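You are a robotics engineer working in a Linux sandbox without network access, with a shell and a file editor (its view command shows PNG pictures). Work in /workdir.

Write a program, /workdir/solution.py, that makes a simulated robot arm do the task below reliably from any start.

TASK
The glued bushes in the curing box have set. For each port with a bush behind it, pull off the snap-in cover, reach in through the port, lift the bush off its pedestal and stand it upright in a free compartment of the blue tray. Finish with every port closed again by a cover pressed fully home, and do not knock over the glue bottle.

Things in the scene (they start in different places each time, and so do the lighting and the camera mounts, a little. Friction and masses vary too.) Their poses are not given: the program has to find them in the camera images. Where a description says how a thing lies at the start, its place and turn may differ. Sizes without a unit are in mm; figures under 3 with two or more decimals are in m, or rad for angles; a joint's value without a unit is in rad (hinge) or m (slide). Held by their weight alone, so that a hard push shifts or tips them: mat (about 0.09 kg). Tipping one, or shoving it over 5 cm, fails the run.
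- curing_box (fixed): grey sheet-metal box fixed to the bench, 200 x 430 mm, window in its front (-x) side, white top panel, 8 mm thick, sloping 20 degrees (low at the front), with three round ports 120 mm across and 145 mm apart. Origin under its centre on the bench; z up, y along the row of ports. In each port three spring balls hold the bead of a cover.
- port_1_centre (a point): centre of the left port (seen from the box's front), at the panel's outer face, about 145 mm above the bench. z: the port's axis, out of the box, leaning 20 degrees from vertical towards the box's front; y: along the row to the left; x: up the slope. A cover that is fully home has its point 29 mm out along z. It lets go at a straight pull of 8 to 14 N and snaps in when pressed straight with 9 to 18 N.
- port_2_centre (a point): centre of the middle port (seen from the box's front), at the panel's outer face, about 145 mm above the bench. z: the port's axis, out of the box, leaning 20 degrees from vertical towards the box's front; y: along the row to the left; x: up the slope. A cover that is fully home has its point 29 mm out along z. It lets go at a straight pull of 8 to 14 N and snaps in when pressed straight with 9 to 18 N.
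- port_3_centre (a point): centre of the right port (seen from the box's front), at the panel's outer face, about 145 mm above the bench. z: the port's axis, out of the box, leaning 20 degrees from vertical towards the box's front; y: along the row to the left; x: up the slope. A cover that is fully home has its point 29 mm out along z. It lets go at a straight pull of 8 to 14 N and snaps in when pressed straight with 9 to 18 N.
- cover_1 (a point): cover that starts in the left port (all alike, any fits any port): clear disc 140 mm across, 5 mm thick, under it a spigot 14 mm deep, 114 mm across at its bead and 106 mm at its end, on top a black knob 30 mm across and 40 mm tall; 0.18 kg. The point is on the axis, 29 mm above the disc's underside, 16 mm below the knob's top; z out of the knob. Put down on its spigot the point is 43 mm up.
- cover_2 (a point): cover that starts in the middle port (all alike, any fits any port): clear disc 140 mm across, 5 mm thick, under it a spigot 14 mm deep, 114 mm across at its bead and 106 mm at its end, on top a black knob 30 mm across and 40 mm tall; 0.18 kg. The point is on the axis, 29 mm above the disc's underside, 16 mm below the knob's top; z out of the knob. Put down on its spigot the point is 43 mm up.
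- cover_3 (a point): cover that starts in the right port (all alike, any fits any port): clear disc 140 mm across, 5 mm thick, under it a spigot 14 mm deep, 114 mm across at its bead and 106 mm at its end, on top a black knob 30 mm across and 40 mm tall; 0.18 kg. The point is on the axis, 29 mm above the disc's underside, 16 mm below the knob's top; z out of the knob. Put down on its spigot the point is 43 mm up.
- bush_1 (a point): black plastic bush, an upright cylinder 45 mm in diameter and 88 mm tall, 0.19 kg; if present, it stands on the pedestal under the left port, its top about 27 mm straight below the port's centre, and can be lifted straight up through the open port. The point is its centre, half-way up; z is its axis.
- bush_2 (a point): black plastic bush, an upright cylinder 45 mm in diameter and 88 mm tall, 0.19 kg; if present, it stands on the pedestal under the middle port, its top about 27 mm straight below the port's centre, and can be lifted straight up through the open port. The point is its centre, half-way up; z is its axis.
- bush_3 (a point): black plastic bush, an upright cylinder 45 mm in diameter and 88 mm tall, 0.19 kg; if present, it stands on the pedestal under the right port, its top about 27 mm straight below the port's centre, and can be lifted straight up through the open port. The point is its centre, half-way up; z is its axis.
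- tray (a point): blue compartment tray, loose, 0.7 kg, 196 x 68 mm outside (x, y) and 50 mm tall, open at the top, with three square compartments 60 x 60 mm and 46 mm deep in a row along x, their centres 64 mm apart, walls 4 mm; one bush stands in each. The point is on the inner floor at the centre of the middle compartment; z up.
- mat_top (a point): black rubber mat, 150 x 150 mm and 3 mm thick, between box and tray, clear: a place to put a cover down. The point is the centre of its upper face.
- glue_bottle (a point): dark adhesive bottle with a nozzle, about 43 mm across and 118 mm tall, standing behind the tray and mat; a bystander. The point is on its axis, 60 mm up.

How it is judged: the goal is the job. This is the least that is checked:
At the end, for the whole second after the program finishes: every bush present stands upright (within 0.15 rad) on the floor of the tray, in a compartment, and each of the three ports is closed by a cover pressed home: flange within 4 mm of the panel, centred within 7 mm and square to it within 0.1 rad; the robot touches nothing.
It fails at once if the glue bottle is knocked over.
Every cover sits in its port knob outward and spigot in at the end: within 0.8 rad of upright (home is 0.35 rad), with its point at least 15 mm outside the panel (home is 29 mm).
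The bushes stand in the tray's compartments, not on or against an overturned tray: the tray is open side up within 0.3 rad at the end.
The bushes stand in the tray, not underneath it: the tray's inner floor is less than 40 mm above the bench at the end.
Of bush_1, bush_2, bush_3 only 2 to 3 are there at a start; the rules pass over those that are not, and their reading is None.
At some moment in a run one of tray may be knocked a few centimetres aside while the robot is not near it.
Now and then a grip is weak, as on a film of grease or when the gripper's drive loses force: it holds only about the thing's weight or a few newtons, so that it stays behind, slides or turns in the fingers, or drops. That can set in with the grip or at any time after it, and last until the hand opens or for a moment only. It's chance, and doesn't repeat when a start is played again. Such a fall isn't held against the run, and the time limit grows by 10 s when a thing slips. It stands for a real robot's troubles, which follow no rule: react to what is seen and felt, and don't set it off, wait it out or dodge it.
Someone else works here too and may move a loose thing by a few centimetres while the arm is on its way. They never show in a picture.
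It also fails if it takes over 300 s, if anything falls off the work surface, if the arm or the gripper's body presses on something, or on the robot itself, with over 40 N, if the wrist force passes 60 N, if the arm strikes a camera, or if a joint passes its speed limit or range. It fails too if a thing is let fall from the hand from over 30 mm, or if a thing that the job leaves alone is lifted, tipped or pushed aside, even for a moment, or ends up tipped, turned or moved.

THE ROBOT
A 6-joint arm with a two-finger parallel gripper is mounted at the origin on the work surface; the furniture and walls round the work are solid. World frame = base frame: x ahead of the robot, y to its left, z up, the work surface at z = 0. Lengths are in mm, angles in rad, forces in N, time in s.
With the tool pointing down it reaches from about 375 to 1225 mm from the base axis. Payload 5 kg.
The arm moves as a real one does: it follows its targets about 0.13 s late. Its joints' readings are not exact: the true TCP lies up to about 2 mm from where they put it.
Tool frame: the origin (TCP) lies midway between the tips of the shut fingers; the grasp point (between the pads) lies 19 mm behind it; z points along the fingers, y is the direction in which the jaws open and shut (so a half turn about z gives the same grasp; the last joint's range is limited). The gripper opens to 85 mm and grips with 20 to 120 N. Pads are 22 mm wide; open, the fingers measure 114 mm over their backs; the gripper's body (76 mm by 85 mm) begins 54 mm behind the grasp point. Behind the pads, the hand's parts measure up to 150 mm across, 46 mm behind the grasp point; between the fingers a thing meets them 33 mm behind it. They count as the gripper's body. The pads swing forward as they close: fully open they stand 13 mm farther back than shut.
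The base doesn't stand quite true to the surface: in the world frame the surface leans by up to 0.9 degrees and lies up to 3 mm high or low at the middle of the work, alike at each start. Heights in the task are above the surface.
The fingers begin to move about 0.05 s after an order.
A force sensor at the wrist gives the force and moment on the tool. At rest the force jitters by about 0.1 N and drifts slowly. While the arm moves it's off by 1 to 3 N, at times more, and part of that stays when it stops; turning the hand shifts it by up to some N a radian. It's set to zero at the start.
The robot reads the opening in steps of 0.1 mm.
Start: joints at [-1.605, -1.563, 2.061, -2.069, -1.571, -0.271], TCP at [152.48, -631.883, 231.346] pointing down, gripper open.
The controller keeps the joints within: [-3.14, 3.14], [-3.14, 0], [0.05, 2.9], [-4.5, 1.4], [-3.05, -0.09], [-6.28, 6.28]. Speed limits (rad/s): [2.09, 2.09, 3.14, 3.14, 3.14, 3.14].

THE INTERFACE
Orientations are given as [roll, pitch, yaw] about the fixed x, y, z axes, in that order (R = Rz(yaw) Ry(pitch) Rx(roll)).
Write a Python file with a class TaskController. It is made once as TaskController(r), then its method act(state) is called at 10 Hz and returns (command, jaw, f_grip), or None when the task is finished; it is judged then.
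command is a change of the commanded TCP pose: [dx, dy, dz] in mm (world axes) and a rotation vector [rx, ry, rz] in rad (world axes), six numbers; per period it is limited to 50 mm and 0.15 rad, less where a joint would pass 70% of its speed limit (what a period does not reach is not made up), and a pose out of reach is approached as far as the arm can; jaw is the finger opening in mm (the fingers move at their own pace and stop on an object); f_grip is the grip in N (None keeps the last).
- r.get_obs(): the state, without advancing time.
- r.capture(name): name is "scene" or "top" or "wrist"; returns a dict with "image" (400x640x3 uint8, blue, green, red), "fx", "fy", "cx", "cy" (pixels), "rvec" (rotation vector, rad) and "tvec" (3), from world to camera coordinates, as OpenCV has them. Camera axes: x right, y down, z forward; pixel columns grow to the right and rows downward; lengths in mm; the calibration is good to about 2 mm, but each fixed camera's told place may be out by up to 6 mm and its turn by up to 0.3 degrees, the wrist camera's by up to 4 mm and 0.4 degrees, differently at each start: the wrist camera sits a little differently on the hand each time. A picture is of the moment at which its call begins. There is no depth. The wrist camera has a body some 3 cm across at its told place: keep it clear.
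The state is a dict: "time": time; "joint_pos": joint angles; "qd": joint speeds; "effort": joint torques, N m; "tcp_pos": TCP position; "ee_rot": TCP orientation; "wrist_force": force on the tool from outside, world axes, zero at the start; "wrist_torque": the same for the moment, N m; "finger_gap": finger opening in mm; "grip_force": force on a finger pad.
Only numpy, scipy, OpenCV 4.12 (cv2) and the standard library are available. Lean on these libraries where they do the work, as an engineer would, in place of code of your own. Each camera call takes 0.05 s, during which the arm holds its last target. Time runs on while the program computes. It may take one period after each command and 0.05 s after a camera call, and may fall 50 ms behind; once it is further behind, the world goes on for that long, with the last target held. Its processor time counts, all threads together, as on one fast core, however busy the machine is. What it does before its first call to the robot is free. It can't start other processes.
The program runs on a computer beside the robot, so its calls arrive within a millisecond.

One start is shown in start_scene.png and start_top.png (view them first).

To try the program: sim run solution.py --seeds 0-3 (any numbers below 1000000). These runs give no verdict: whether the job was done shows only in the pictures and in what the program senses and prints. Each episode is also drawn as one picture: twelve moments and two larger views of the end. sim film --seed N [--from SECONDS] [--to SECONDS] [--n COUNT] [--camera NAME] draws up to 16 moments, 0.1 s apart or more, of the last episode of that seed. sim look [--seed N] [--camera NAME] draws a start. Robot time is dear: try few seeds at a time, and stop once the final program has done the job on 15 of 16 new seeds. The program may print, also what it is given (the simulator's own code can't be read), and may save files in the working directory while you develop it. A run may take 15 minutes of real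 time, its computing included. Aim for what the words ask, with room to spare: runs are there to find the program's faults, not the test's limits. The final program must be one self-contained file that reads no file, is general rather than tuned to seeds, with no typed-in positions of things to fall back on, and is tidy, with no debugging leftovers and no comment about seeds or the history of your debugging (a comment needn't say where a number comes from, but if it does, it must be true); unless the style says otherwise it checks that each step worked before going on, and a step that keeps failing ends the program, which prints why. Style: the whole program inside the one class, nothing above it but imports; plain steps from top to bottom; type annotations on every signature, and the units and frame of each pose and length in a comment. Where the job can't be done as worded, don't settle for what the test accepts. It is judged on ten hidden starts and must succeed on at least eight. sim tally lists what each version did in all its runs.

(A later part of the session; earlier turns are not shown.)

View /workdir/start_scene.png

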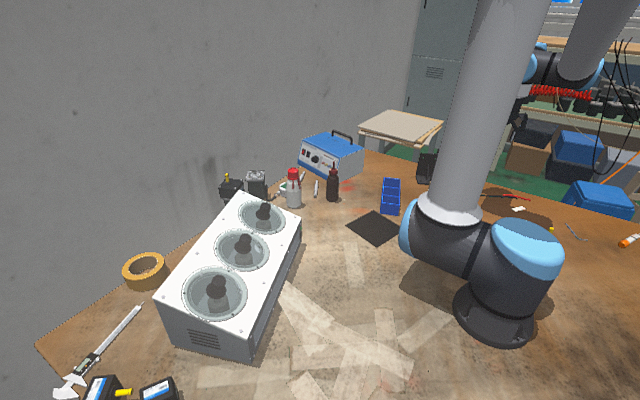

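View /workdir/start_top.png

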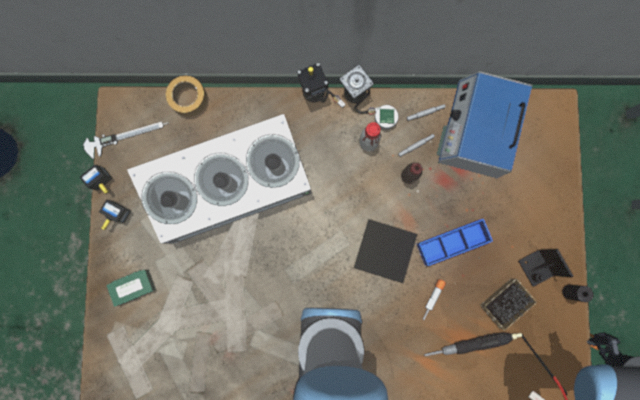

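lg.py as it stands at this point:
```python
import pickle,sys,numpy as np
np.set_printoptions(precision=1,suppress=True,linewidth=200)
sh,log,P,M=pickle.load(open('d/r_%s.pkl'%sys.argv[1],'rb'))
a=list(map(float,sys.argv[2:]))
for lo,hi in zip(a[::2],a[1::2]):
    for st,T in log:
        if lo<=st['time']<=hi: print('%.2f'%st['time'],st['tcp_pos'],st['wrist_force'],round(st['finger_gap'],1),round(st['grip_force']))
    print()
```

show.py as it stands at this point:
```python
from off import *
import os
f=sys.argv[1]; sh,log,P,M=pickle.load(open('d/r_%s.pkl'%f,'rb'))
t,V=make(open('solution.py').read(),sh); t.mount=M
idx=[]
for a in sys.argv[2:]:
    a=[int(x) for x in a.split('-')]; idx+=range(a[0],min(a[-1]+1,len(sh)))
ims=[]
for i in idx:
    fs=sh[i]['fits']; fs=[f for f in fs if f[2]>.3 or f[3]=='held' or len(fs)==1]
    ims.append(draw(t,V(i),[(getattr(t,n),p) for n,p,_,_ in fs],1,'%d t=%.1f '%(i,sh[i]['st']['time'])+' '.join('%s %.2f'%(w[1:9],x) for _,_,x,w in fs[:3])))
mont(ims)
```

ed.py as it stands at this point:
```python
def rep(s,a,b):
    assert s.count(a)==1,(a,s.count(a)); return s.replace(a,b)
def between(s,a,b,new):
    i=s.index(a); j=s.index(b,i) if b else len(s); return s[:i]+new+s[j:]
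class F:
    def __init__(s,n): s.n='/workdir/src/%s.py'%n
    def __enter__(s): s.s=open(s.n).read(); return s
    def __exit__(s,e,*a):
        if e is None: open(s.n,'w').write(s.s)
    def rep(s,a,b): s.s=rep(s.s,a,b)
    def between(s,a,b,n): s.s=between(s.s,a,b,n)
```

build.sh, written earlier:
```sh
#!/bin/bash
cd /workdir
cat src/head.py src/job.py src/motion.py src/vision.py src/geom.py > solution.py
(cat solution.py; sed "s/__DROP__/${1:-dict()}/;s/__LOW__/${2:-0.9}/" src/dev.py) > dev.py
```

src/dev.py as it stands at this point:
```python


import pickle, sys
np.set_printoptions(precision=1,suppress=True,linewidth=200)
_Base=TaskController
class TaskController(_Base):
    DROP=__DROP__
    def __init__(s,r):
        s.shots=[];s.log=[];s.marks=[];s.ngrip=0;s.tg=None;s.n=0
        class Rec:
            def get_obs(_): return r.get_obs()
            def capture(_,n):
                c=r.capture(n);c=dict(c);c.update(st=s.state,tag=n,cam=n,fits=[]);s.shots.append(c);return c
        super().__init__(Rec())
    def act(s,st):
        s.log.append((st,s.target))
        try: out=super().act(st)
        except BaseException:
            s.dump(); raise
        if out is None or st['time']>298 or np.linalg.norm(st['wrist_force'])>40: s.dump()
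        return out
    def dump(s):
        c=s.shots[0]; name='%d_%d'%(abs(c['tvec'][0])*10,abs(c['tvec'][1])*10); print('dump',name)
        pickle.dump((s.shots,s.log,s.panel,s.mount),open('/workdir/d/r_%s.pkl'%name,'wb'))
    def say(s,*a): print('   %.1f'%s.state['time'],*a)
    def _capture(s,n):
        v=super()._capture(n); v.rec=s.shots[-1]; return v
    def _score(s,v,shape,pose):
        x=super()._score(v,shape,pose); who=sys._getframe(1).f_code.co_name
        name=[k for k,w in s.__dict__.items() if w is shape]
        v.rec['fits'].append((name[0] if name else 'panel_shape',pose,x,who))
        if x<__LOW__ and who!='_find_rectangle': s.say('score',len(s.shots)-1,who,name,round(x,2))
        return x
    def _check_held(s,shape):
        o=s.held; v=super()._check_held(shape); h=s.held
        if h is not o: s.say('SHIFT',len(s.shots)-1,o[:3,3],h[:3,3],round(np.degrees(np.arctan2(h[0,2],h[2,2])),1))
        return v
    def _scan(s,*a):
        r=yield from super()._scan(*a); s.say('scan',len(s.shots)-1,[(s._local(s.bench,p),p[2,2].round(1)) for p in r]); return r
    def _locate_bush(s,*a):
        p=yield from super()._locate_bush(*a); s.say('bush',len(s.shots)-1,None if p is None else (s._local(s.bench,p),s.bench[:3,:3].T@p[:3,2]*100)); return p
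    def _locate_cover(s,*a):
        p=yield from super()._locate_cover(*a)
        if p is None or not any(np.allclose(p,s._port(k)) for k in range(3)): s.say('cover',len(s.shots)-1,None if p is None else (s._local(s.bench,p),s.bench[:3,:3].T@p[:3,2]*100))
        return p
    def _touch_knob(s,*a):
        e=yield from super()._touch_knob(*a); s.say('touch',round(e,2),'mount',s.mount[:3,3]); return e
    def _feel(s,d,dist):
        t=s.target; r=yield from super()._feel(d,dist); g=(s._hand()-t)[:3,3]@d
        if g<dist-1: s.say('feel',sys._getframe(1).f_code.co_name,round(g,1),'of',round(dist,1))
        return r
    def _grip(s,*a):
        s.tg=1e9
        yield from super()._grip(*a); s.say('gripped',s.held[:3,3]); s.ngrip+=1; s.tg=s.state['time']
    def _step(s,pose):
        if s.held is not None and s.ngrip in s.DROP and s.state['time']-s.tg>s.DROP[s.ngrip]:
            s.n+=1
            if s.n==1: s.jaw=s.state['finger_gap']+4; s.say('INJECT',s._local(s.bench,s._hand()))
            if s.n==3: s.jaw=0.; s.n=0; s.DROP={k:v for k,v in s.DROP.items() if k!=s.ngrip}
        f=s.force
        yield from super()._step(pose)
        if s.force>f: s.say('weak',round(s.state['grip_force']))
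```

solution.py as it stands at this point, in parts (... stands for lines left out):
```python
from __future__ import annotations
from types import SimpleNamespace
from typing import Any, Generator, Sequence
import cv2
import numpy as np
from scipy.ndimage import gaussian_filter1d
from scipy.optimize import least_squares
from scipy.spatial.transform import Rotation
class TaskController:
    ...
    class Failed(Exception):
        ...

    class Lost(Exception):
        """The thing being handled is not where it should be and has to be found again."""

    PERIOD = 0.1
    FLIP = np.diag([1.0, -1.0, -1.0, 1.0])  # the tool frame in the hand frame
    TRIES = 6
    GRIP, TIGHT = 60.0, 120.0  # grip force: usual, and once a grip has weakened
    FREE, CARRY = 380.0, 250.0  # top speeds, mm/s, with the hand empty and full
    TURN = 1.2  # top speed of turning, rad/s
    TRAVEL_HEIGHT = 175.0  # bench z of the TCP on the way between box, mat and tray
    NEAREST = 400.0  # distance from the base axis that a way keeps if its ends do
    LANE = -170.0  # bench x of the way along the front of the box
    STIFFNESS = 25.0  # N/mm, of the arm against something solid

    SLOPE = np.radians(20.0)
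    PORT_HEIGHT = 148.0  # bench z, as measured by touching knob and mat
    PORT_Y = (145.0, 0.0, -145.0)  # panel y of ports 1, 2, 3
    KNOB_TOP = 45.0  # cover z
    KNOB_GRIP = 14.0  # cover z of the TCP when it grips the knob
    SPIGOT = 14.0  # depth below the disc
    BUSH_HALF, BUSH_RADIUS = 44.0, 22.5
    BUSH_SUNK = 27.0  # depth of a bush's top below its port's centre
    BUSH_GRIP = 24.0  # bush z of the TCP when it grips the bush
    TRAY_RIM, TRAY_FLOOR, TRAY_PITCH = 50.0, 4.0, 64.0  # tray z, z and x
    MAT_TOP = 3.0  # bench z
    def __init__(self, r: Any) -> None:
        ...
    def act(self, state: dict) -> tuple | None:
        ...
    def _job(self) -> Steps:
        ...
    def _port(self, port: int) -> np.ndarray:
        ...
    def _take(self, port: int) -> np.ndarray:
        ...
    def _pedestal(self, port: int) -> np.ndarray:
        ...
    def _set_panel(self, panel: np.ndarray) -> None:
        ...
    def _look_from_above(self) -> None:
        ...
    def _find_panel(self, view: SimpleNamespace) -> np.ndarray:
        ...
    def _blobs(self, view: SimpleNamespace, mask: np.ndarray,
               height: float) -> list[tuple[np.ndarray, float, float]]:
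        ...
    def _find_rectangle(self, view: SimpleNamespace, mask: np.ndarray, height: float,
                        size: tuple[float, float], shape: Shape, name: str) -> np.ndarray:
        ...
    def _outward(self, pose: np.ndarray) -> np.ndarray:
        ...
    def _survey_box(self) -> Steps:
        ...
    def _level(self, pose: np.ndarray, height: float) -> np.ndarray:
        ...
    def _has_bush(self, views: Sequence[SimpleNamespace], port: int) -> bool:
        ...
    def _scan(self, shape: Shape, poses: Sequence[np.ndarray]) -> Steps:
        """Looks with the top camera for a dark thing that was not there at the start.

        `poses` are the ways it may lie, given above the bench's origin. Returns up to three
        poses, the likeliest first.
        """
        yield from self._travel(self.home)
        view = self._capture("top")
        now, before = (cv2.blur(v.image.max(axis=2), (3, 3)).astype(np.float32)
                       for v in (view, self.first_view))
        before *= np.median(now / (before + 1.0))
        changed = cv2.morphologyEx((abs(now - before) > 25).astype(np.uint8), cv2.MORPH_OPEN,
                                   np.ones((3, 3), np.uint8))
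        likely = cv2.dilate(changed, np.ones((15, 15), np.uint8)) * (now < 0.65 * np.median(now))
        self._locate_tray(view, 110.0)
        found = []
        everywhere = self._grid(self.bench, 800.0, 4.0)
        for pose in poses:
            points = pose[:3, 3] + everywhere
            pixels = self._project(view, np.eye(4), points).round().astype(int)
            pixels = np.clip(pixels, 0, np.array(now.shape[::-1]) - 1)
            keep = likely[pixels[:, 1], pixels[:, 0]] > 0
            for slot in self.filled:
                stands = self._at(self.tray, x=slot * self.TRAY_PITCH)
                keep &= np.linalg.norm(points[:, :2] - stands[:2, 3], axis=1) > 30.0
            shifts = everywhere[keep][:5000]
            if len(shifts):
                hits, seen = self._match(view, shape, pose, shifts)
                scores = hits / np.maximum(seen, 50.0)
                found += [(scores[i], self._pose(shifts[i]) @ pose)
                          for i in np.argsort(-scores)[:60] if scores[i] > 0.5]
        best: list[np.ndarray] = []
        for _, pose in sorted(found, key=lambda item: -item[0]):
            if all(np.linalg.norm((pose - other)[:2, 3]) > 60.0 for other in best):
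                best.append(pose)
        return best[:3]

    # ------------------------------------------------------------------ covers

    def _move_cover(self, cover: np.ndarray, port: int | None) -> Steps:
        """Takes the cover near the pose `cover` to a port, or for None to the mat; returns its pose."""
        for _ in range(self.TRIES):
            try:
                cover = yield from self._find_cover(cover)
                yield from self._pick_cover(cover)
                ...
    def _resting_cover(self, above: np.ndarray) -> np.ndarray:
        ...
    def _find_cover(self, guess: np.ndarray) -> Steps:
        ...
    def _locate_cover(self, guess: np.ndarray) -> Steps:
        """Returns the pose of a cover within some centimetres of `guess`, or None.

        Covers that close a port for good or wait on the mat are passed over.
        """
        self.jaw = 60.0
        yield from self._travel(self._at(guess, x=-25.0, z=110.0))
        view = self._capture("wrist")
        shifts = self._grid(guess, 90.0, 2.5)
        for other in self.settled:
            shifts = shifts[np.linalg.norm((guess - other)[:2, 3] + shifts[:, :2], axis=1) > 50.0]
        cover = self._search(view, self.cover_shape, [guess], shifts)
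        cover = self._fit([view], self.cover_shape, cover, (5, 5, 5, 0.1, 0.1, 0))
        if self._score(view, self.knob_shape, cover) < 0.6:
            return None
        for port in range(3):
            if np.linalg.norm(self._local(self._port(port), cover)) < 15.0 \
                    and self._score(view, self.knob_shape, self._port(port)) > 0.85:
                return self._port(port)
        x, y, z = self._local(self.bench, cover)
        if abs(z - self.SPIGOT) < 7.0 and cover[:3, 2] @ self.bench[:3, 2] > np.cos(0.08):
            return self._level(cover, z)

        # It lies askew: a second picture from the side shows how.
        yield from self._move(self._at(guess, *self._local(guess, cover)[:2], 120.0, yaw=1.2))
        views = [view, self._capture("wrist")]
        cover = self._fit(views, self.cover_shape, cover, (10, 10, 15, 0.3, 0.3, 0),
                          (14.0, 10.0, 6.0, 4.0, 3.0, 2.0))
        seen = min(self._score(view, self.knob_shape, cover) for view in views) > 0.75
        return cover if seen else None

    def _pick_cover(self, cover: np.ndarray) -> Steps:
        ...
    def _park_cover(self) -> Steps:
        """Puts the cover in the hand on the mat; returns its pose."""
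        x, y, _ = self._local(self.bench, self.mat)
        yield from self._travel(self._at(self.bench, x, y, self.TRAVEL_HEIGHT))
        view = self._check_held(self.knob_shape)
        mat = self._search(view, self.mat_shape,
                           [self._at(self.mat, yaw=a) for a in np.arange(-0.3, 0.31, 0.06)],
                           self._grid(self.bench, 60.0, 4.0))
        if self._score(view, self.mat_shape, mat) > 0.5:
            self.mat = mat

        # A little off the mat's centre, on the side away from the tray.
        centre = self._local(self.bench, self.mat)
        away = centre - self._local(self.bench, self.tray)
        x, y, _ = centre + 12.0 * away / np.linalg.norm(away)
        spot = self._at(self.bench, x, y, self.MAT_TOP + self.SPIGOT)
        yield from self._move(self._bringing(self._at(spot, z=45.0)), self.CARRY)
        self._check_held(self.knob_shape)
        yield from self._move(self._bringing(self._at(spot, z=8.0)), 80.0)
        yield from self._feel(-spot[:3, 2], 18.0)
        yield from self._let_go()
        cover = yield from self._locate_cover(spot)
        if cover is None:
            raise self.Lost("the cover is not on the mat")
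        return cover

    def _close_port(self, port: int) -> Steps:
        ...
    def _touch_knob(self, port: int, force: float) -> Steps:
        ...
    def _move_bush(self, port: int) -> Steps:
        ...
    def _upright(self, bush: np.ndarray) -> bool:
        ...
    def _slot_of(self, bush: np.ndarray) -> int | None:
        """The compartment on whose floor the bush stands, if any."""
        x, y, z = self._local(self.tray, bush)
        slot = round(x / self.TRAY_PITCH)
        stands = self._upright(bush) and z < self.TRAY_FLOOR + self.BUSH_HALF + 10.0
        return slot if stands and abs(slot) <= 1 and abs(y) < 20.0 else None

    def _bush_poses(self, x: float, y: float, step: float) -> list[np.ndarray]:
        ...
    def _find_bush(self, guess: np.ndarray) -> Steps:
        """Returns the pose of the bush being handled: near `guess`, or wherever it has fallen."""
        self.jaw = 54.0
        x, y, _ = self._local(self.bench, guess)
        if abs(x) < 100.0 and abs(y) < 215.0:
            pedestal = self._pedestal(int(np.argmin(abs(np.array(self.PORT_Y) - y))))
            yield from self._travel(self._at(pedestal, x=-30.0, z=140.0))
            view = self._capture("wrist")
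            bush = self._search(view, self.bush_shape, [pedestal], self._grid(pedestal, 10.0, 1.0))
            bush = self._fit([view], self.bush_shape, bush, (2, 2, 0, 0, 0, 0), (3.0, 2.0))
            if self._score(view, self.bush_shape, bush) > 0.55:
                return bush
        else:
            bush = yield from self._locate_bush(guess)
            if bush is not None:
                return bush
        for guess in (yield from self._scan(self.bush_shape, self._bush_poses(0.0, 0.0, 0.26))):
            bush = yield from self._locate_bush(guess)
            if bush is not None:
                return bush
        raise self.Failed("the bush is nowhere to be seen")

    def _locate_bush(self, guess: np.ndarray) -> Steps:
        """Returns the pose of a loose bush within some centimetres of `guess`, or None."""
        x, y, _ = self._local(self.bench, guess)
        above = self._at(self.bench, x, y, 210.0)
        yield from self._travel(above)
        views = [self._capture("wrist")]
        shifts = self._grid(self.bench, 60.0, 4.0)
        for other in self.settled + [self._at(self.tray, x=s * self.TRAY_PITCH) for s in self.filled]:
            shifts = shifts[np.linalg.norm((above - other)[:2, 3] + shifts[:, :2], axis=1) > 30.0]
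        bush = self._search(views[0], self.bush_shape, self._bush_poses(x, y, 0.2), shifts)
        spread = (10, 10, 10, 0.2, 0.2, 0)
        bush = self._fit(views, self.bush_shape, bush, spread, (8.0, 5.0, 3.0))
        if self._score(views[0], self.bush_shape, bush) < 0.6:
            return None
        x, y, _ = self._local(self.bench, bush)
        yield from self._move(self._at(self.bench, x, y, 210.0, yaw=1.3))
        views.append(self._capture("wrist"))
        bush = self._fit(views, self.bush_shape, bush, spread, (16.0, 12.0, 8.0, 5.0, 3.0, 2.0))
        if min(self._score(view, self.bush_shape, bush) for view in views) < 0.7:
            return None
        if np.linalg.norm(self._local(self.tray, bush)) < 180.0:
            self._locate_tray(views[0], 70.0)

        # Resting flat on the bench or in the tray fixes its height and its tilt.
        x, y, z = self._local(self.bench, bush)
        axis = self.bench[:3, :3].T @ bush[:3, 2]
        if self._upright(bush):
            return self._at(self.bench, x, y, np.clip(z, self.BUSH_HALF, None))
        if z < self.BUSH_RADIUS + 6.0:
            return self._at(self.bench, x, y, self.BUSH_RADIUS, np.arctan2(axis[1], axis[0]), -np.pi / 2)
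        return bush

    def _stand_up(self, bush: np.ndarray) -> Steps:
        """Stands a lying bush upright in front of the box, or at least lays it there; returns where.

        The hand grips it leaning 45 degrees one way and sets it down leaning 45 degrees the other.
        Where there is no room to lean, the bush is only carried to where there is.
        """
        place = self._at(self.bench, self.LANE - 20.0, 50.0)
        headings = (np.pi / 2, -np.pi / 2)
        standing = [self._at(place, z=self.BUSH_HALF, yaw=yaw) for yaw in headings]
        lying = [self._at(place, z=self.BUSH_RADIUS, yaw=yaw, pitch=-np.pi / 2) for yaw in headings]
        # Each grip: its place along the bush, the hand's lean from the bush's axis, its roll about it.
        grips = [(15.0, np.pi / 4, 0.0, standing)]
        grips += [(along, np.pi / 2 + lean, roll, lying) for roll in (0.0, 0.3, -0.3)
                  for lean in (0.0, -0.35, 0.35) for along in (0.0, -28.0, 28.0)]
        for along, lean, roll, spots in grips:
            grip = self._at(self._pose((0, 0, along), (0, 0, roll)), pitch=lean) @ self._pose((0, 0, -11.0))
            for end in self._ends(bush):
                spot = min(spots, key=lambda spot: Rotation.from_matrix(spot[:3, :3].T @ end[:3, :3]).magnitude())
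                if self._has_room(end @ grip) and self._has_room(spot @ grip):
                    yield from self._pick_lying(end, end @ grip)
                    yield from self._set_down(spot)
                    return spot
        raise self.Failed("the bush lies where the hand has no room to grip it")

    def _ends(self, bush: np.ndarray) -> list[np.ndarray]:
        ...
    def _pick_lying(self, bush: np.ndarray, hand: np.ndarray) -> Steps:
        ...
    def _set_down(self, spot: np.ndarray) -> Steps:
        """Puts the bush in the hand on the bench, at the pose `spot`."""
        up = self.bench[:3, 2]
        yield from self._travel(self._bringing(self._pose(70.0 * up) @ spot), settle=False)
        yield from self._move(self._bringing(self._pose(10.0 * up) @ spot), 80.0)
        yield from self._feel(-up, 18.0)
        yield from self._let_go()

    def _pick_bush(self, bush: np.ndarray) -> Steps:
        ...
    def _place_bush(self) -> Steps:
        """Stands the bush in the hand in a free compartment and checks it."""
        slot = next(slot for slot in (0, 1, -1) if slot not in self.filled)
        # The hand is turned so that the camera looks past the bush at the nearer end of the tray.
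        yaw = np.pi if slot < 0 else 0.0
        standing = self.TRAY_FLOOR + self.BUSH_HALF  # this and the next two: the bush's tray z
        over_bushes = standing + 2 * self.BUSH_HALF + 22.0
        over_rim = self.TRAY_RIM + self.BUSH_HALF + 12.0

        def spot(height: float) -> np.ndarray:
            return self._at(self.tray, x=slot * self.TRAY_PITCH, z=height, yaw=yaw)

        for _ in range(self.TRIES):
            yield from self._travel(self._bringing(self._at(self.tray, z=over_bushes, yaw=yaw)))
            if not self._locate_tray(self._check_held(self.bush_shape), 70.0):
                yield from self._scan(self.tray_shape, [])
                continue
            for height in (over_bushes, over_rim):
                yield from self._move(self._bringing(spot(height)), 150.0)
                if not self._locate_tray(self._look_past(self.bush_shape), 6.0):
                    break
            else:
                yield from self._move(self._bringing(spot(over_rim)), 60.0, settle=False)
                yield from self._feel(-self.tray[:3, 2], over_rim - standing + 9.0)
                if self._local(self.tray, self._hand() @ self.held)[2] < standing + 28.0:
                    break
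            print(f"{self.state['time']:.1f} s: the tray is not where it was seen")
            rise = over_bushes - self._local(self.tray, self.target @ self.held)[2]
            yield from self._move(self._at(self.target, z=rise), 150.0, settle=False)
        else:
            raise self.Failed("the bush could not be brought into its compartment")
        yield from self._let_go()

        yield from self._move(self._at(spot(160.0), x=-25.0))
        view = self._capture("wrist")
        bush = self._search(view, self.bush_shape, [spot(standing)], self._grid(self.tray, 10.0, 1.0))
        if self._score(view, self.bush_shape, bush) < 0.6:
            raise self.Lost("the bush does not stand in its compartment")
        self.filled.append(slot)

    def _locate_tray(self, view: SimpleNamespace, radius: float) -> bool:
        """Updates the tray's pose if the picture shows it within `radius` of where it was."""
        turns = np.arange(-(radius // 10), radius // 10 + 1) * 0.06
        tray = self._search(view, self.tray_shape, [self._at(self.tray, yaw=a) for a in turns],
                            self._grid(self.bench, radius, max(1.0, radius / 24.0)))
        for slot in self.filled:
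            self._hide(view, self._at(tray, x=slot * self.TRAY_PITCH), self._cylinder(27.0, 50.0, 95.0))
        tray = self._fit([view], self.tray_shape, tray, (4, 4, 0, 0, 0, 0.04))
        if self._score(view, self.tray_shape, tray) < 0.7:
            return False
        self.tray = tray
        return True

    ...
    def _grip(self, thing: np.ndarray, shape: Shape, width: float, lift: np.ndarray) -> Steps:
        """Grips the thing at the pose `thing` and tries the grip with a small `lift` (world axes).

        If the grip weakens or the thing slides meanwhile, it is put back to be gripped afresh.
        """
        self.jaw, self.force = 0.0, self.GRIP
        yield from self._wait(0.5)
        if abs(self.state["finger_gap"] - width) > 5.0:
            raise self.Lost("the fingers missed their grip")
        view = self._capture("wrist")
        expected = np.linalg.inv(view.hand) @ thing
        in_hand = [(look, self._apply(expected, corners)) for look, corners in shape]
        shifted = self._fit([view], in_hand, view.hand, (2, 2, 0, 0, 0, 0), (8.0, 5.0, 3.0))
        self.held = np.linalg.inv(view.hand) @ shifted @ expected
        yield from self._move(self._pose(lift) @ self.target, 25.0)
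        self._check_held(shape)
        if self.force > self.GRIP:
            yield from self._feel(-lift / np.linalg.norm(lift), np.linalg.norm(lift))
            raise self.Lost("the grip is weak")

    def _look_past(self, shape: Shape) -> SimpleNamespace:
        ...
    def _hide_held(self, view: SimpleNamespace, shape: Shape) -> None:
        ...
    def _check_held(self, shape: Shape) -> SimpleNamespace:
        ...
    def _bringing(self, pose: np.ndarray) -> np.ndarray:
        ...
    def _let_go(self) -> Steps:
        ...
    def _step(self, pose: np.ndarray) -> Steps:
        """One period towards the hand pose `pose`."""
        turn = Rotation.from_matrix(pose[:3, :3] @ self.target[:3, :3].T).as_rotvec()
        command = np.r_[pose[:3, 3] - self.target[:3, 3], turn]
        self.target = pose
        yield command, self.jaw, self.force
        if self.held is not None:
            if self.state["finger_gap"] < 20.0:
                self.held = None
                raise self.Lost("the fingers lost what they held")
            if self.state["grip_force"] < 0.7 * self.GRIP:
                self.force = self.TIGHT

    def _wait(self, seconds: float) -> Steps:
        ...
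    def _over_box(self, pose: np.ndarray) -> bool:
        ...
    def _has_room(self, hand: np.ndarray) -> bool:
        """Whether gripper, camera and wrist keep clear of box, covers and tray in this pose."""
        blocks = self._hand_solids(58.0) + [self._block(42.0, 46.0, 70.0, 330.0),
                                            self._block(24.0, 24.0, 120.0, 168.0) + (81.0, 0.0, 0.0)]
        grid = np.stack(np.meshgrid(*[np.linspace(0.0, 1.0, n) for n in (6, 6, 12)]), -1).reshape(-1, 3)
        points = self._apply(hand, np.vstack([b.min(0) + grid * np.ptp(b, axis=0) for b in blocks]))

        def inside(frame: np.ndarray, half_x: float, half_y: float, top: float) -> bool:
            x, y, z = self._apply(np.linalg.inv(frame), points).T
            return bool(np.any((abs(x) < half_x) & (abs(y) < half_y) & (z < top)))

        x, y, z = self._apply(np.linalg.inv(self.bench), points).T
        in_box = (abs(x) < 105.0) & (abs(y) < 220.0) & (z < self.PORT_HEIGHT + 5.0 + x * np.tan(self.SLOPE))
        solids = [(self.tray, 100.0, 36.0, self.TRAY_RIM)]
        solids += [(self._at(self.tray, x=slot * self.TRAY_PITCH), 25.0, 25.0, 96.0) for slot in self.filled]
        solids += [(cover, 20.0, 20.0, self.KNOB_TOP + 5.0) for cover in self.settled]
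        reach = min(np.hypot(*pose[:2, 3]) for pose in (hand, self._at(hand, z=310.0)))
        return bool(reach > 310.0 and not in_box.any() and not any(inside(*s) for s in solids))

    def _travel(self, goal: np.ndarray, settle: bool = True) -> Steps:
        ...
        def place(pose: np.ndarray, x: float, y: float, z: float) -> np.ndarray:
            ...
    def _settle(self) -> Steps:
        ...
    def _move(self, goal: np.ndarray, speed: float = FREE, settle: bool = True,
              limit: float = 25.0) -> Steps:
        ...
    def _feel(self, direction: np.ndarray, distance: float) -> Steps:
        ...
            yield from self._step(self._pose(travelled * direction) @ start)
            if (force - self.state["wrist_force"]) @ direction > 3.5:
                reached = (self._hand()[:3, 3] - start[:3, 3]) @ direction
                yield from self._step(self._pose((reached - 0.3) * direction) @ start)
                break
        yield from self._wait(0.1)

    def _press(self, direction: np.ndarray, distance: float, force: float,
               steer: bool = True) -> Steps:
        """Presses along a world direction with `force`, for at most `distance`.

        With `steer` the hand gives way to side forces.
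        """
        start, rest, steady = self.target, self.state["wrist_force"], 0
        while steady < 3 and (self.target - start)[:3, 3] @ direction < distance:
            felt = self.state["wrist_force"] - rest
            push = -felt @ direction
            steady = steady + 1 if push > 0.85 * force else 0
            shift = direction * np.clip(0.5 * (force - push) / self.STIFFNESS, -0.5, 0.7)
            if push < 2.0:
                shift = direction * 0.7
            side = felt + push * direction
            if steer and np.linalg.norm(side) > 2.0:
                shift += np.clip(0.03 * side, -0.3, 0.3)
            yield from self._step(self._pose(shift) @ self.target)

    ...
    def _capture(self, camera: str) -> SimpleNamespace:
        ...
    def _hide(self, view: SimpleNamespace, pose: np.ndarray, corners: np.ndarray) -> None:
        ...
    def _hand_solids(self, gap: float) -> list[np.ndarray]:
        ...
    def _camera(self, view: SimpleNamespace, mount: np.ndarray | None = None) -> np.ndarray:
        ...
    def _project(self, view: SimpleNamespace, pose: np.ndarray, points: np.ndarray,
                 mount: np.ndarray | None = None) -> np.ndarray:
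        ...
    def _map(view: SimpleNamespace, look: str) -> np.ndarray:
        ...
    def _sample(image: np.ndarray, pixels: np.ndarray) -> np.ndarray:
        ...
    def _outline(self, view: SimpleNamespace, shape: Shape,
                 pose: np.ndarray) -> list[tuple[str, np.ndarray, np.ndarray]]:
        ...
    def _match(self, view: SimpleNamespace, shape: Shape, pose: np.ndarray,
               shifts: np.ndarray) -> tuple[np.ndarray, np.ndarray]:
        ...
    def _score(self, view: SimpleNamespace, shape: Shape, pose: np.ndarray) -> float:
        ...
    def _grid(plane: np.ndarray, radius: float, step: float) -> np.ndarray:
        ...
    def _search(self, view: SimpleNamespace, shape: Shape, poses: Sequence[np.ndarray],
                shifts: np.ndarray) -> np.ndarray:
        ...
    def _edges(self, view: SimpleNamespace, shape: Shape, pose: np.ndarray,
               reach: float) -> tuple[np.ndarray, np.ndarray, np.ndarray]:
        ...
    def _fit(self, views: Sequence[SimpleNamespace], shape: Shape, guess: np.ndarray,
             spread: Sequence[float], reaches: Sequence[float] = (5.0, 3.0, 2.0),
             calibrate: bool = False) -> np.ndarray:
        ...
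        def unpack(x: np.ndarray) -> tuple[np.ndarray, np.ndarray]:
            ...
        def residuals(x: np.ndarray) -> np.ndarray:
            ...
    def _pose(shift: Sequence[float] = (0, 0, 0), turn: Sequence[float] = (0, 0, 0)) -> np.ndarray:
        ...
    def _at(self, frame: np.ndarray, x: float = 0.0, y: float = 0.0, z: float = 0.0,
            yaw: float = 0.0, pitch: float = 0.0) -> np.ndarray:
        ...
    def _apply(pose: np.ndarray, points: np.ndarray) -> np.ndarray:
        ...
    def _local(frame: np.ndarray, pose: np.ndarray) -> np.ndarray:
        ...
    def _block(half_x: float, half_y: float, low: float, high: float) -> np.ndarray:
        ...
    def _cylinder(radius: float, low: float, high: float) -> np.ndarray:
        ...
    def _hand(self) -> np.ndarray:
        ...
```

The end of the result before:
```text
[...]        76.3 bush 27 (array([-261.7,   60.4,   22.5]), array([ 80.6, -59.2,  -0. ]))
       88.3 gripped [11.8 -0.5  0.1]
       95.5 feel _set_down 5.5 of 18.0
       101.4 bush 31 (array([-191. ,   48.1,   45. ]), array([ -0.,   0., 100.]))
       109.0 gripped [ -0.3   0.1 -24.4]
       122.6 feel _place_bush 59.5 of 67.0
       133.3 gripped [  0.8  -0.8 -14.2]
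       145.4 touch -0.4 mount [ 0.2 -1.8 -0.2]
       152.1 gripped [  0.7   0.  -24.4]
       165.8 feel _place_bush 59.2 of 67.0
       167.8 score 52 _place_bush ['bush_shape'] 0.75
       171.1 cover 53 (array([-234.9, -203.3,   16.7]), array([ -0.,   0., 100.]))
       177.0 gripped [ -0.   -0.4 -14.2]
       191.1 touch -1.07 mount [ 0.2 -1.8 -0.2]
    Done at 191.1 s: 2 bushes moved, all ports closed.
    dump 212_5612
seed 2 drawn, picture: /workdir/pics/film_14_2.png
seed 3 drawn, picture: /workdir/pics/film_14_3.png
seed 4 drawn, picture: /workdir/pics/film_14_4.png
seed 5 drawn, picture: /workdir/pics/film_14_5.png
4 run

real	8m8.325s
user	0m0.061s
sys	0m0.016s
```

```bash
cd /workdir; python3 lg.py 202_5509 38.2 40;  python3 lg.py 212_5612 29.5 32.2 47.5 49.2; python3 show.py 305_5551 20-22 25 26 9
```

View /workdir/pics/a.png

```text
38.21 [437.6 -28.   37.2] [ 0.  -0.3 -1.9] 28.6 59
38.31 [437.6 -28.1  36.6] [-0.5  0.1 -1.8] 28.6 59
38.41 [437.6 -28.1  35.9] [-0.6  0.2 -1.7] 28.6 59
38.51 [437.6 -28.1  35.3] [-0.2 -0.6 -1.7] 28.6 59
38.61 [437.6 -28.1  34.6] [-0.3 -0.5 -1.8] 28.6 59
38.71 [437.6 -28.1  34. ] [-0.1 -0.3 -2. ] 28.6 59
38.81 [437.6 -28.1  33.4] [-0.4 -0.2 -1.9] 28.6 59
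38.91 [437.6 -28.1  32.7] [-1.  -0.3 -1.7] 28.6 59
39.01 [437.6 -28.1  32.1] [-0.7 -0.3 -1.7] 28.6 59
39.11 [437.5 -28.1  31.4] [-0.4  0.1 -1.4] 28.6 59
39.21 [437.5 -28.1  30.8] [-0.1  0.  -1.4] 28.6 59
39.31 [437.5 -28.1  30.2] [-0.3 -0.2 -1.8] 28.6 59
39.41 [437.5 -28.2  29.5] [-0.3  0.2 -1.8] 28.6 59
39.51 [437.5 -28.2  28.9] [0.8 1.7 1. ] 28.6 59
39.61 [437.7 -28.2  28.5] [-23.7  11.9  49.2] 28.6 64

29.56 [485.   92.1  29.1] [-0.1 -0.8  0.1] 59.9 0
29.66 [485.   92.1  28.3] [-0.4 -0.7 -0.3] 59.9 0
29.76 [485.   92.1  27.5] [-0.6 -0.8 -0.1] 59.9 0
29.86 [484.9  92.1  26.8] [-0.4 -0.9  0.1] 59.9 0
29.96 [484.9  92.1  26.6] [-0.1 -0.7  0. ] 59.9 0
30.06 [484.9  92.1  26.6] [-0.3 -0.9  0.1] 54.1 0
30.16 [484.9  92.1  26.6] [-0.3 -0.8  0.1] 39.4 0
30.26 [485.2  92.1  26.8] [-8.1  2.8 16.1] 28.7 58
30.36 [485.1  92.1  26.8] [-6.4  1.9 13.3] 28.7 58
30.46 [485.1  92.1  26.8] [-6.2  2.  13. ] 28.7 58
30.61 [485.1  92.1  26.9] [-5.   1.2 10.5] 28.7 58
30.71 [484.9  92.1  27.1] [ 0.2 -0.7 -1.5] 28.6 59
30.81 [484.8  92.1  27.9] [ 0.1 -0.5 -1.3] 28.6 59
30.91 [484.8  92.2  29.4] [-0.1 -0.8 -1.9] 28.6 59
31.01 [484.8  92.2  31.4] [-0.2 -1.1 -1.3] 28.6 59
31.11 [484.9  92.2  33.7] [-0.4 -1.  -1.5] 28.6 59
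31.21 [484.9  92.2  36.1] [-0.4 -1.4 -1.9] 28.6 59
31.31 [484.9  92.3  38.5] [ 0.5 -1.1 -1.7] 28.6 59
31.41 [485.   92.3  40.6] [ 0.2 -0.4 -2.3] 28.6 59
31.51 [485.   92.3  42.4] [-0.3 -1.  -1.9] 28.6 59
31.61 [485.   92.3  43.7] [-0.2 -0.9 -1.7] 28.6 59
31.71 [485.   92.4  44.3] [-0.2 -0.7 -1.9] 29.2 31
31.81 [485.   92.3  44.5] [-0.3 -0.7 -1.2] 29.6 12
31.91 [485.1  92.4  44.5] [-0.5 -0.6 -0.1] 29.6 8
32.01 [485.1  92.4  44.5] [-0.8 -0.6  0.6] 29.3 12
32.16 [485.1  92.4  44.5] [-0.7 -0.2  1.1] 29.3 13

47.56 [451.2   7.   36.3] [-0.1 -0.7 -1.5] 28.6 59
47.66 [451.2   6.9  35.6] [-0.3 -0.8 -1.9] 28.6 59
47.76 [451.2   6.9  35. ] [-0.  -0.8 -1.6] 28.6 59
47.86 [451.2   6.9  34.3] [-0.3 -0.2 -1.9] 28.6 59
47.96 [451.2   6.9  33.6] [-0.2 -0.7 -1.7] 28.6 59
48.06 [451.2   6.9  32.9] [ 0.2 -0.5 -1.7] 28.6 59
48.16 [451.2   6.9  32.2] [-0.1 -0.6 -1.8] 28.6 59
48.26 [451.2   6.9  31.6] [-0.2 -0.6 -1.5] 28.6 59
48.36 [451.2   6.9  30.9] [-0.3 -1.1 -1.7] 28.6 59
48.46 [451.2   6.9  30.2] [-0.5 -0.8 -1.8] 28.6 59
48.56 [451.2   6.9  29.5] [-0.5 -0.9 -1.5] 28.6 59
48.66 [451.2   6.8  28.8] [-0.8 -1.  -1.1] 28.6 59
48.76 [451.4   6.7  28.4] [-17.5   1.6  34.7] 28.6 63
48.86 [451.4   6.6  28.4] [-26.    3.4  49.2] 28.6 64
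48.96 [451.4   6.8  28.6] [-2.9 -1.   4.5] 28.6 60
49.06 [451.3   6.8  28.7] [-0.5 -0.5  0.1] 34.5 0
49.16 [451.3   6.8  28.7] [-0.6 -0.7  0.4] 49.3 0
```

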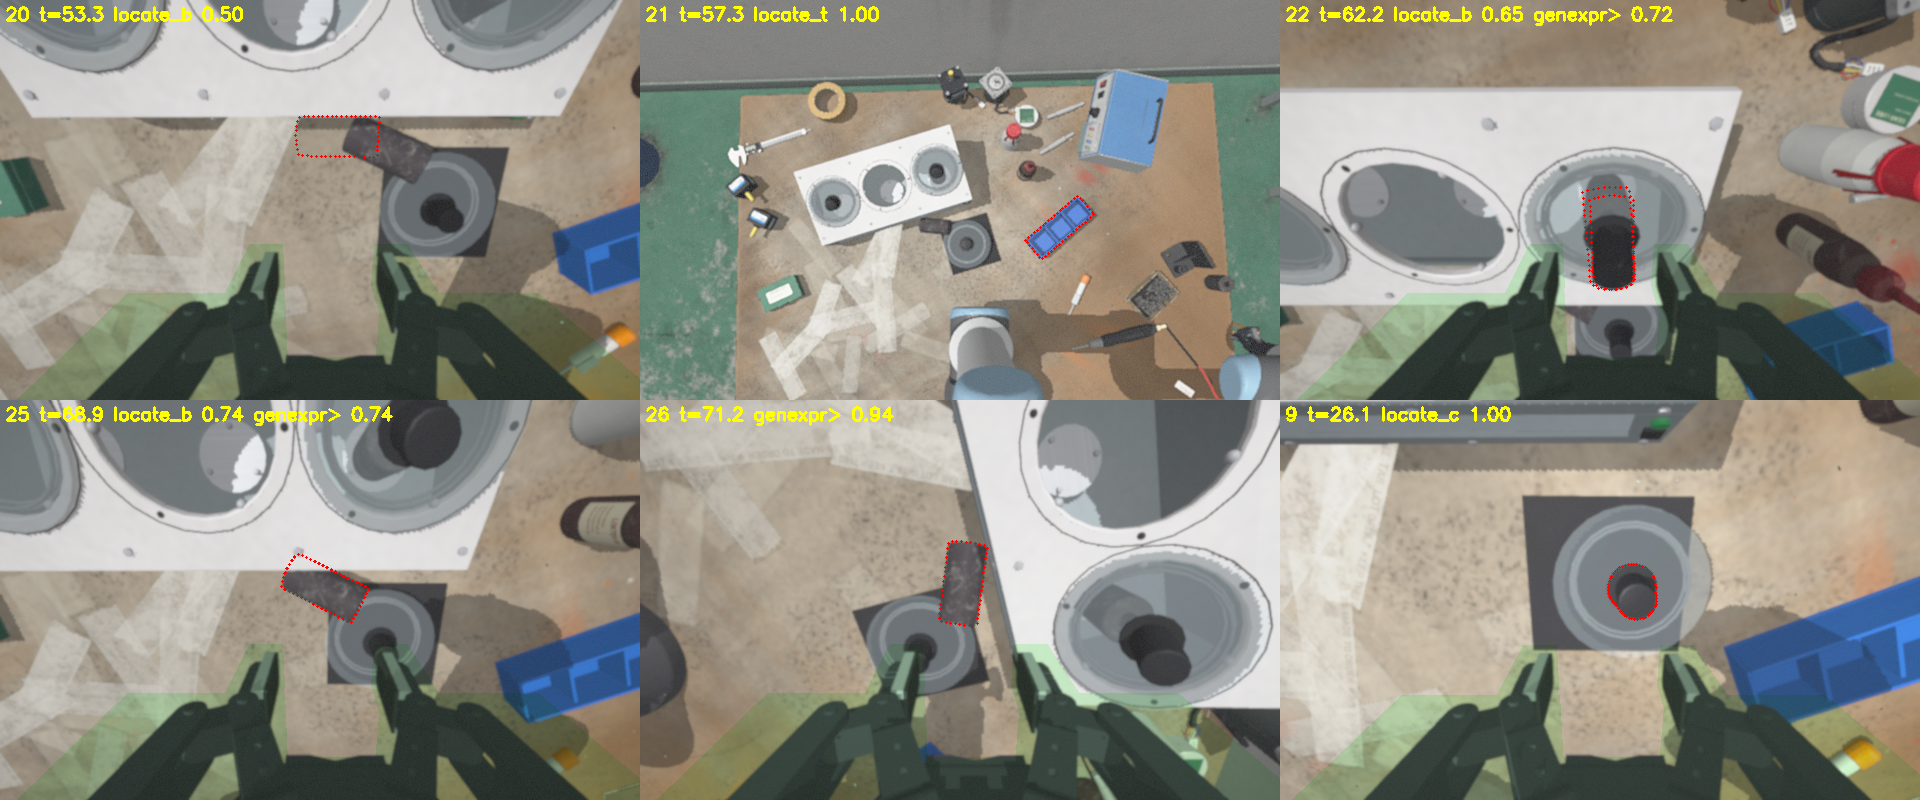

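```bash
cd /workdir; python3 - <<'E'
from ed import *
with F('head') as f:
    f.rep("    GRIP, TIGHT = 60.0, 120.0  # grip force: usual, and once a grip has weakened\n",
      "    GRIP, LIGHT, TIGHT = 60.0, 20.0, 120.0  # grip force: usual, for setting down, after a slip\n")
    f.rep("NEAREST = 400.0","NEAREST = 385.0"); f.rep("LANE = -170.0","LANE = -185.0")
with F('motion') as f:
    f.rep("0.7 * self.GRIP","0.7 * min(self.force, self.GRIP)")
    f.between("    def _feel","    def _press",'''    def _feel(self, direction: np.ndarray, distance: float, pace: float = 1.0) -> Steps:
        """Creeps along a world direction for `distance` or until a touch; returns whether it touched."""
        start, force = self.target, self.state["wrist_force"]
        # The nearer the hand is to the base, the harder a touch and the smaller the step.
        step = pace * np.clip(1.2 * (np.hypot(*start[:2, 3]) / 600.0) ** 2.5, 0.4, 1.2)
        for travelled in np.r_[np.arange(step, distance, step), distance, distance]:
            yield from self._step(self._pose(travelled * direction) @ start)
            if (force - self.state["wrist_force"]) @ direction > 3.5:
                reached = (self._hand()[:3, 3] - start[:3, 3]) @ direction
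                yield from self._step(self._pose((reached - 0.4) * direction) @ start)
                return True
        return False

    def _land(self, spot: np.ndarray) -> Steps:
        """Lowers the thing in the hand onto its support, on which it is to have the pose `spot`.

        The light grip lets it slide in the fingers rather than strike hard.
        """
        up = self.bench[:3, 2]
        if self.force == self.GRIP:
            self.force = self.LIGHT
        yield from self._move(self._bringing(self._pose(6.0 * up) @ spot), 60.0)
        yield from self._feel(-up, 12.0, 0.4)

''')
    f.rep("-0.5, 0.7)\n            if push < 2.0:\n                shift = direction * 0.7","-0.5, 0.6)\n            if push < 2.0:\n                shift = direction * 0.6")
with F('job') as f:
    f.rep('''        yield from self._move(self._bringing(self._at(spot, z=8.0)), 80.0)
        yield from self._feel(-spot[:3, 2], 18.0)
''','''        yield from self._land(spot)
''')
    f.rep("self._at(spot, z=45.0)","self._at(spot, z=25.0)")
    f.rep('''        yield from self._move(self._bringing(self._pose(10.0 * up) @ spot), 80.0)
        yield from self._feel(-up, 18.0)
''','''        yield from self._land(spot)
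''')
    f.rep('''                yield from self._feel(-self.tray[:3, 2], over_rim - standing + 9.0)
                if self._local(self.tray, self._hand() @ self.held)[2] < standing + 28.0:
                    break
''','''                if not (yield from self._feel(-self.tray[:3, 2], 18.0, 0.7)):
                    break
''')
    f.rep("self.BUSH_HALF + 12.0\n","self.BUSH_HALF + 10.0\n")
    f.rep('''compartment")
        yield from self._let_go()

        yield from self._move(self._at(spot(160''','''compartment")
        yield from self._land(spot(standing))
        yield from self._let_go()

        yield from self._move(self._at(spot(160''')
    f.rep("yield from self._feel(-lift / np.linalg.norm(lift), np.linalg.norm(lift))","yield from self._feel(-lift / np.linalg.norm(lift), np.linalg.norm(lift) - 2.0, 0.7)")
    f.rep('''            for slot in self.filled:
                stands = self._at(self.tray, x=slot * self.TRAY_PITCH)
                keep &= np.linalg.norm(points[:, :2] - stands[:2, 3], axis=1) > 30.0
            shifts = everywhere[keep][:5000]
''','''            x, y, z = self._apply(np.linalg.inv(self.bench), points).T
            keep &= ((abs(x) < 100.0) & (abs(y) < 215.0)) == (z > 100.0)  # on the box or beside it
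            shifts = self._unclaimed(pose, everywhere[keep])[:5000]
''')
    f.rep('''    # ------------------------------------------------------------------ covers
''','''    def _unclaimed(self, pose: np.ndarray, shifts: np.ndarray) -> np.ndarray:
        """The shifts (world axes) that do not put `pose` on a settled cover's knob or a finished bush."""
        bushes = [self._at(self.tray, x=slot * self.TRAY_PITCH) for slot in self.filled]
        for other in self.settled + bushes:
            shifts = shifts[np.linalg.norm((pose - other)[:2, 3] + shifts[:, :2], axis=1) > 35.0]
        return shifts

    # ------------------------------------------------------------------ covers
''')
    f.between("        shifts = self._grid(guess, 90.0, 2.5)","        cover = self._search","        shifts = self._unclaimed(guess, self._grid(guess, 90.0, 2.5))\n")
    f.between("        shifts = self._grid(self.bench, 60.0, 4.0)\n","        bush = self._search","        shifts = self._unclaimed(above, self._grid(self.bench, 60.0, 4.0))\n")
    f.rep("self.LANE - 20.0, 50.0","self.LANE - 5.0, 50.0")
with F('dev') as f:
    f.between("    def _feel","    def _grip",'''    def _feel(s,d,dist,*a):
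        t=s.target; n=len(s.log); r=yield from super()._feel(d,dist,*a); g=(s._hand()-t)[:3,3]@d; who=sys._getframe(1).f_code.co_name
        if r or who=='_land': s.say('feel',who,round(g,1),'of',round(dist,1),'F',round(max(np.linalg.norm(x['wrist_force']) for x,_ in s.log[n:])),'r',round(np.hypot(*t[:2,3])))
        return r
''')
    f.rep("s.say('gripped',s.held[:3,3]); ","")
    f.rep("DROP=__DROP__","PLANS=__DROP__")
    f.rep("        super().__init__(Rec())","        super().__init__(Rec())\n        k=int(abs(r.capture('top')['tvec'][0])*10); s.DROP=s.PLANS[k%len(s.PLANS)]; print('plan',s.DROP)")
E
sed -i 's/${1:-dict()}/${1:-[dict()]}/' build.sh
./build.sh "[{3:0.9,5:0.6},{1:0.8,3:1.0}]" 0.75; time sim run dev.py --seeds 3,6-8
```

```text
seed 3: ran (78.13 s, 0.73 s of it while the program computed)
  peaks (forces smoothed over 0.04 s; joint_speed as a share of its limit): {'wrist_N': 57.68, 'joint_speed': 0.44}; upsets: ['tray was moved 25 mm at 24.8 s', 'tray knocked at 41.7 s']
  printed:
    plan {3: 0.9, 5: 0.6}
    Bushes behind ports [1, 2, 3]
       15.6 touch 2.13 mount [-0.9  1.5 -4.1]
       30.9 feel _land 5.6 of 12.0 F 7 r 438
       32.9 cover 11 (array([-229.4, -182. ,   16.9]), array([ -0.,  -0., 100.]))
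       62.0 feel _land 8.1 of 12.0 F 2 r 422
       73.7 INJECT [-16.2  67.7 192. ]
       73.8 weak 0
       76.3 score 24 _check_held ['knob_shape'] 0.03
       76.3 score 24 _check_held ['knob_shape'] 0.44
    dump 202_5509
    dump 202_5509
    Stopped at 76.8 s: the hand ran into something
    dump 202_5509
seed 6: ran (41.12 s, 1.07 s of it while the program computed)
  peaks (forces smoothed over 0.04 s; joint_speed as a share of its limit): {'wrist_N': 20.57, 'joint_speed': 0.59}; upsets: ['tray knocked at 9.2 s']
  printed:
    plan {1: 0.8, 3: 1.0}
    Bushes behind ports [1, 2, 3]
       15.8 touch 2.39 mount [ 0.1  2.1 -5.6]
       22.8 INJECT [-62.7 145.  192.2]
       22.9 weak 0
    23.2 s: the fingers lost what they held
       25.4 score 9 _locate_cover ['knob_shape'] 0.29
       25.4 cover 9 None
       30.3 scan 10 [(array([-24., 120., 148.]), np.float64(1.0)), (array([ 16., 220.,  14.]), np.float64(1.0))]
       35.5 score 11 _locate_cover ['knob_shape'] 0.19
       37.6 score 12 <genexpr> ['knob_shape'] 0.2
       37.6 cover 12 None
       39.6 score 13 _locate_cover ['knob_shape'] 0.42
       39.6 cover 13 None
    Stopped at 39.6 s: the cover is nowhere to be seen with its knob up
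    dump 91_5495
seed 7: ran (76.16 s, 1.06 s of it while the program computed)
  peaks (forces smoothed over 0.04 s; joint_speed as a share of its limit): {'wrist_N': 19.18, 'joint_speed': 0.6}; upsets: ['tray knocked at 14.6 s']
  printed:
    plan {1: 0.8, 3: 1.0}
    Bushes behind ports [1, 2, 3]
       15.7 touch 2.34 mount [-2.2  1.7 -3.4]
       22.6 INJECT [-44.  144.9 192.1]
       22.7 weak 0
    23.0 s: the fingers lost what they held
       25.2 cover 9 (array([-185. ,  146.2,   14.2]), array([  0.,  -0., 100.]))
       41.2 feel _land 8.5 of 12.0 F 6 r 457
       43.2 cover 15 (array([-262.8, -246.8,   17.7]), array([  0.,  -0., 100.]))
       51.8 weak 29
    52.8 s: the grip is weak
       61.4 INJECT [  0.6 146.1 200. ]
       61.5 weak 0
    61.9 s: the fingers lost what they held
       63.9 score 22 _find_bush ['bush_shape'] 0.37
       69.1 scan 23 [(array([-332., -288.,   44.]), np.float64(1.0)), (array([-240., -332.,   44.]), np.float64(1.0)), (array([-192., -224.,   44.]), np.float64(1.0))]
       72.3 score 24 _locate_bush ['bush_shape'] 0.56
       72.3 bush 24 None
       73.6 score 25 _locate_bush ['bush_shape'] 0.55
       73.6 bush 25 None
       74.7 score 26 _locate_bush ['bush_shape'] 0.55
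       74.7 bush 26 None
    Stopped at 74.7 s: the bush is nowhere to be seen
    dump 37_5475
seed 8: ran (45.15 s, 1.25 s of it while the program computed)
  peaks (forces smoothed over 0.04 s; joint_speed as a share of its limit): {'wrist_N': 17.13, 'joint_speed': 0.62}; upsets: ['tray knocked at 29.2 s']
  printed:
    plan {1: 0.8, 3: 1.0}
    Bushes behind ports [1, 3]
       15.8 touch 2.8 mount [-2.3  2.4 -3.5]
       22.6 INJECT [-62.7 144.9 192.2]
       22.8 weak 0
    23.1 s: the fingers lost what they held
       25.2 score 9 _locate_cover ['knob_shape'] 0.38
       25.2 cover 9 None
       30.3 scan 10 [(array([-20., 120., 148.]), np.float64(1.0)), (array([-252., -232.,   14.]), np.float64(1.0)), (array([-292., -344.,   14.]), np.float64(1.0))]
       35.7 score 11 _locate_cover ['knob_shape'] 0.64
       35.7 score 11 _locate_cover ['knob_shape'] 0.2
       38.0 score 12 <genexpr> ['knob_shape'] 0.73
       38.0 score 12 <genexpr> ['knob_shape'] 0.15
       38.0 cover 12 None
       41.3 score 13 _locate_cover ['knob_shape'] 0.31
       41.3 cover 13 None
       43.6 score 14 _locate_cover ['knob_shape'] 0.49
       43.6 cover 14 None
    Stopped at 43.6 s: the cover is nowhere to be seen with its knob up
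    dump 177_5646
seed 3 drawn, picture: /workdir/pics/film_18_3.png
seed 6 drawn, picture: /workdir/pics/film_18_6.png
seed 7 drawn, picture: /workdir/pics/film_18_7.png
seed 8 drawn, picture: /workdir/pics/film_18_8.png
4 run

real	4m20.511s
user	0m0.047s
sys	0m0.022s
```

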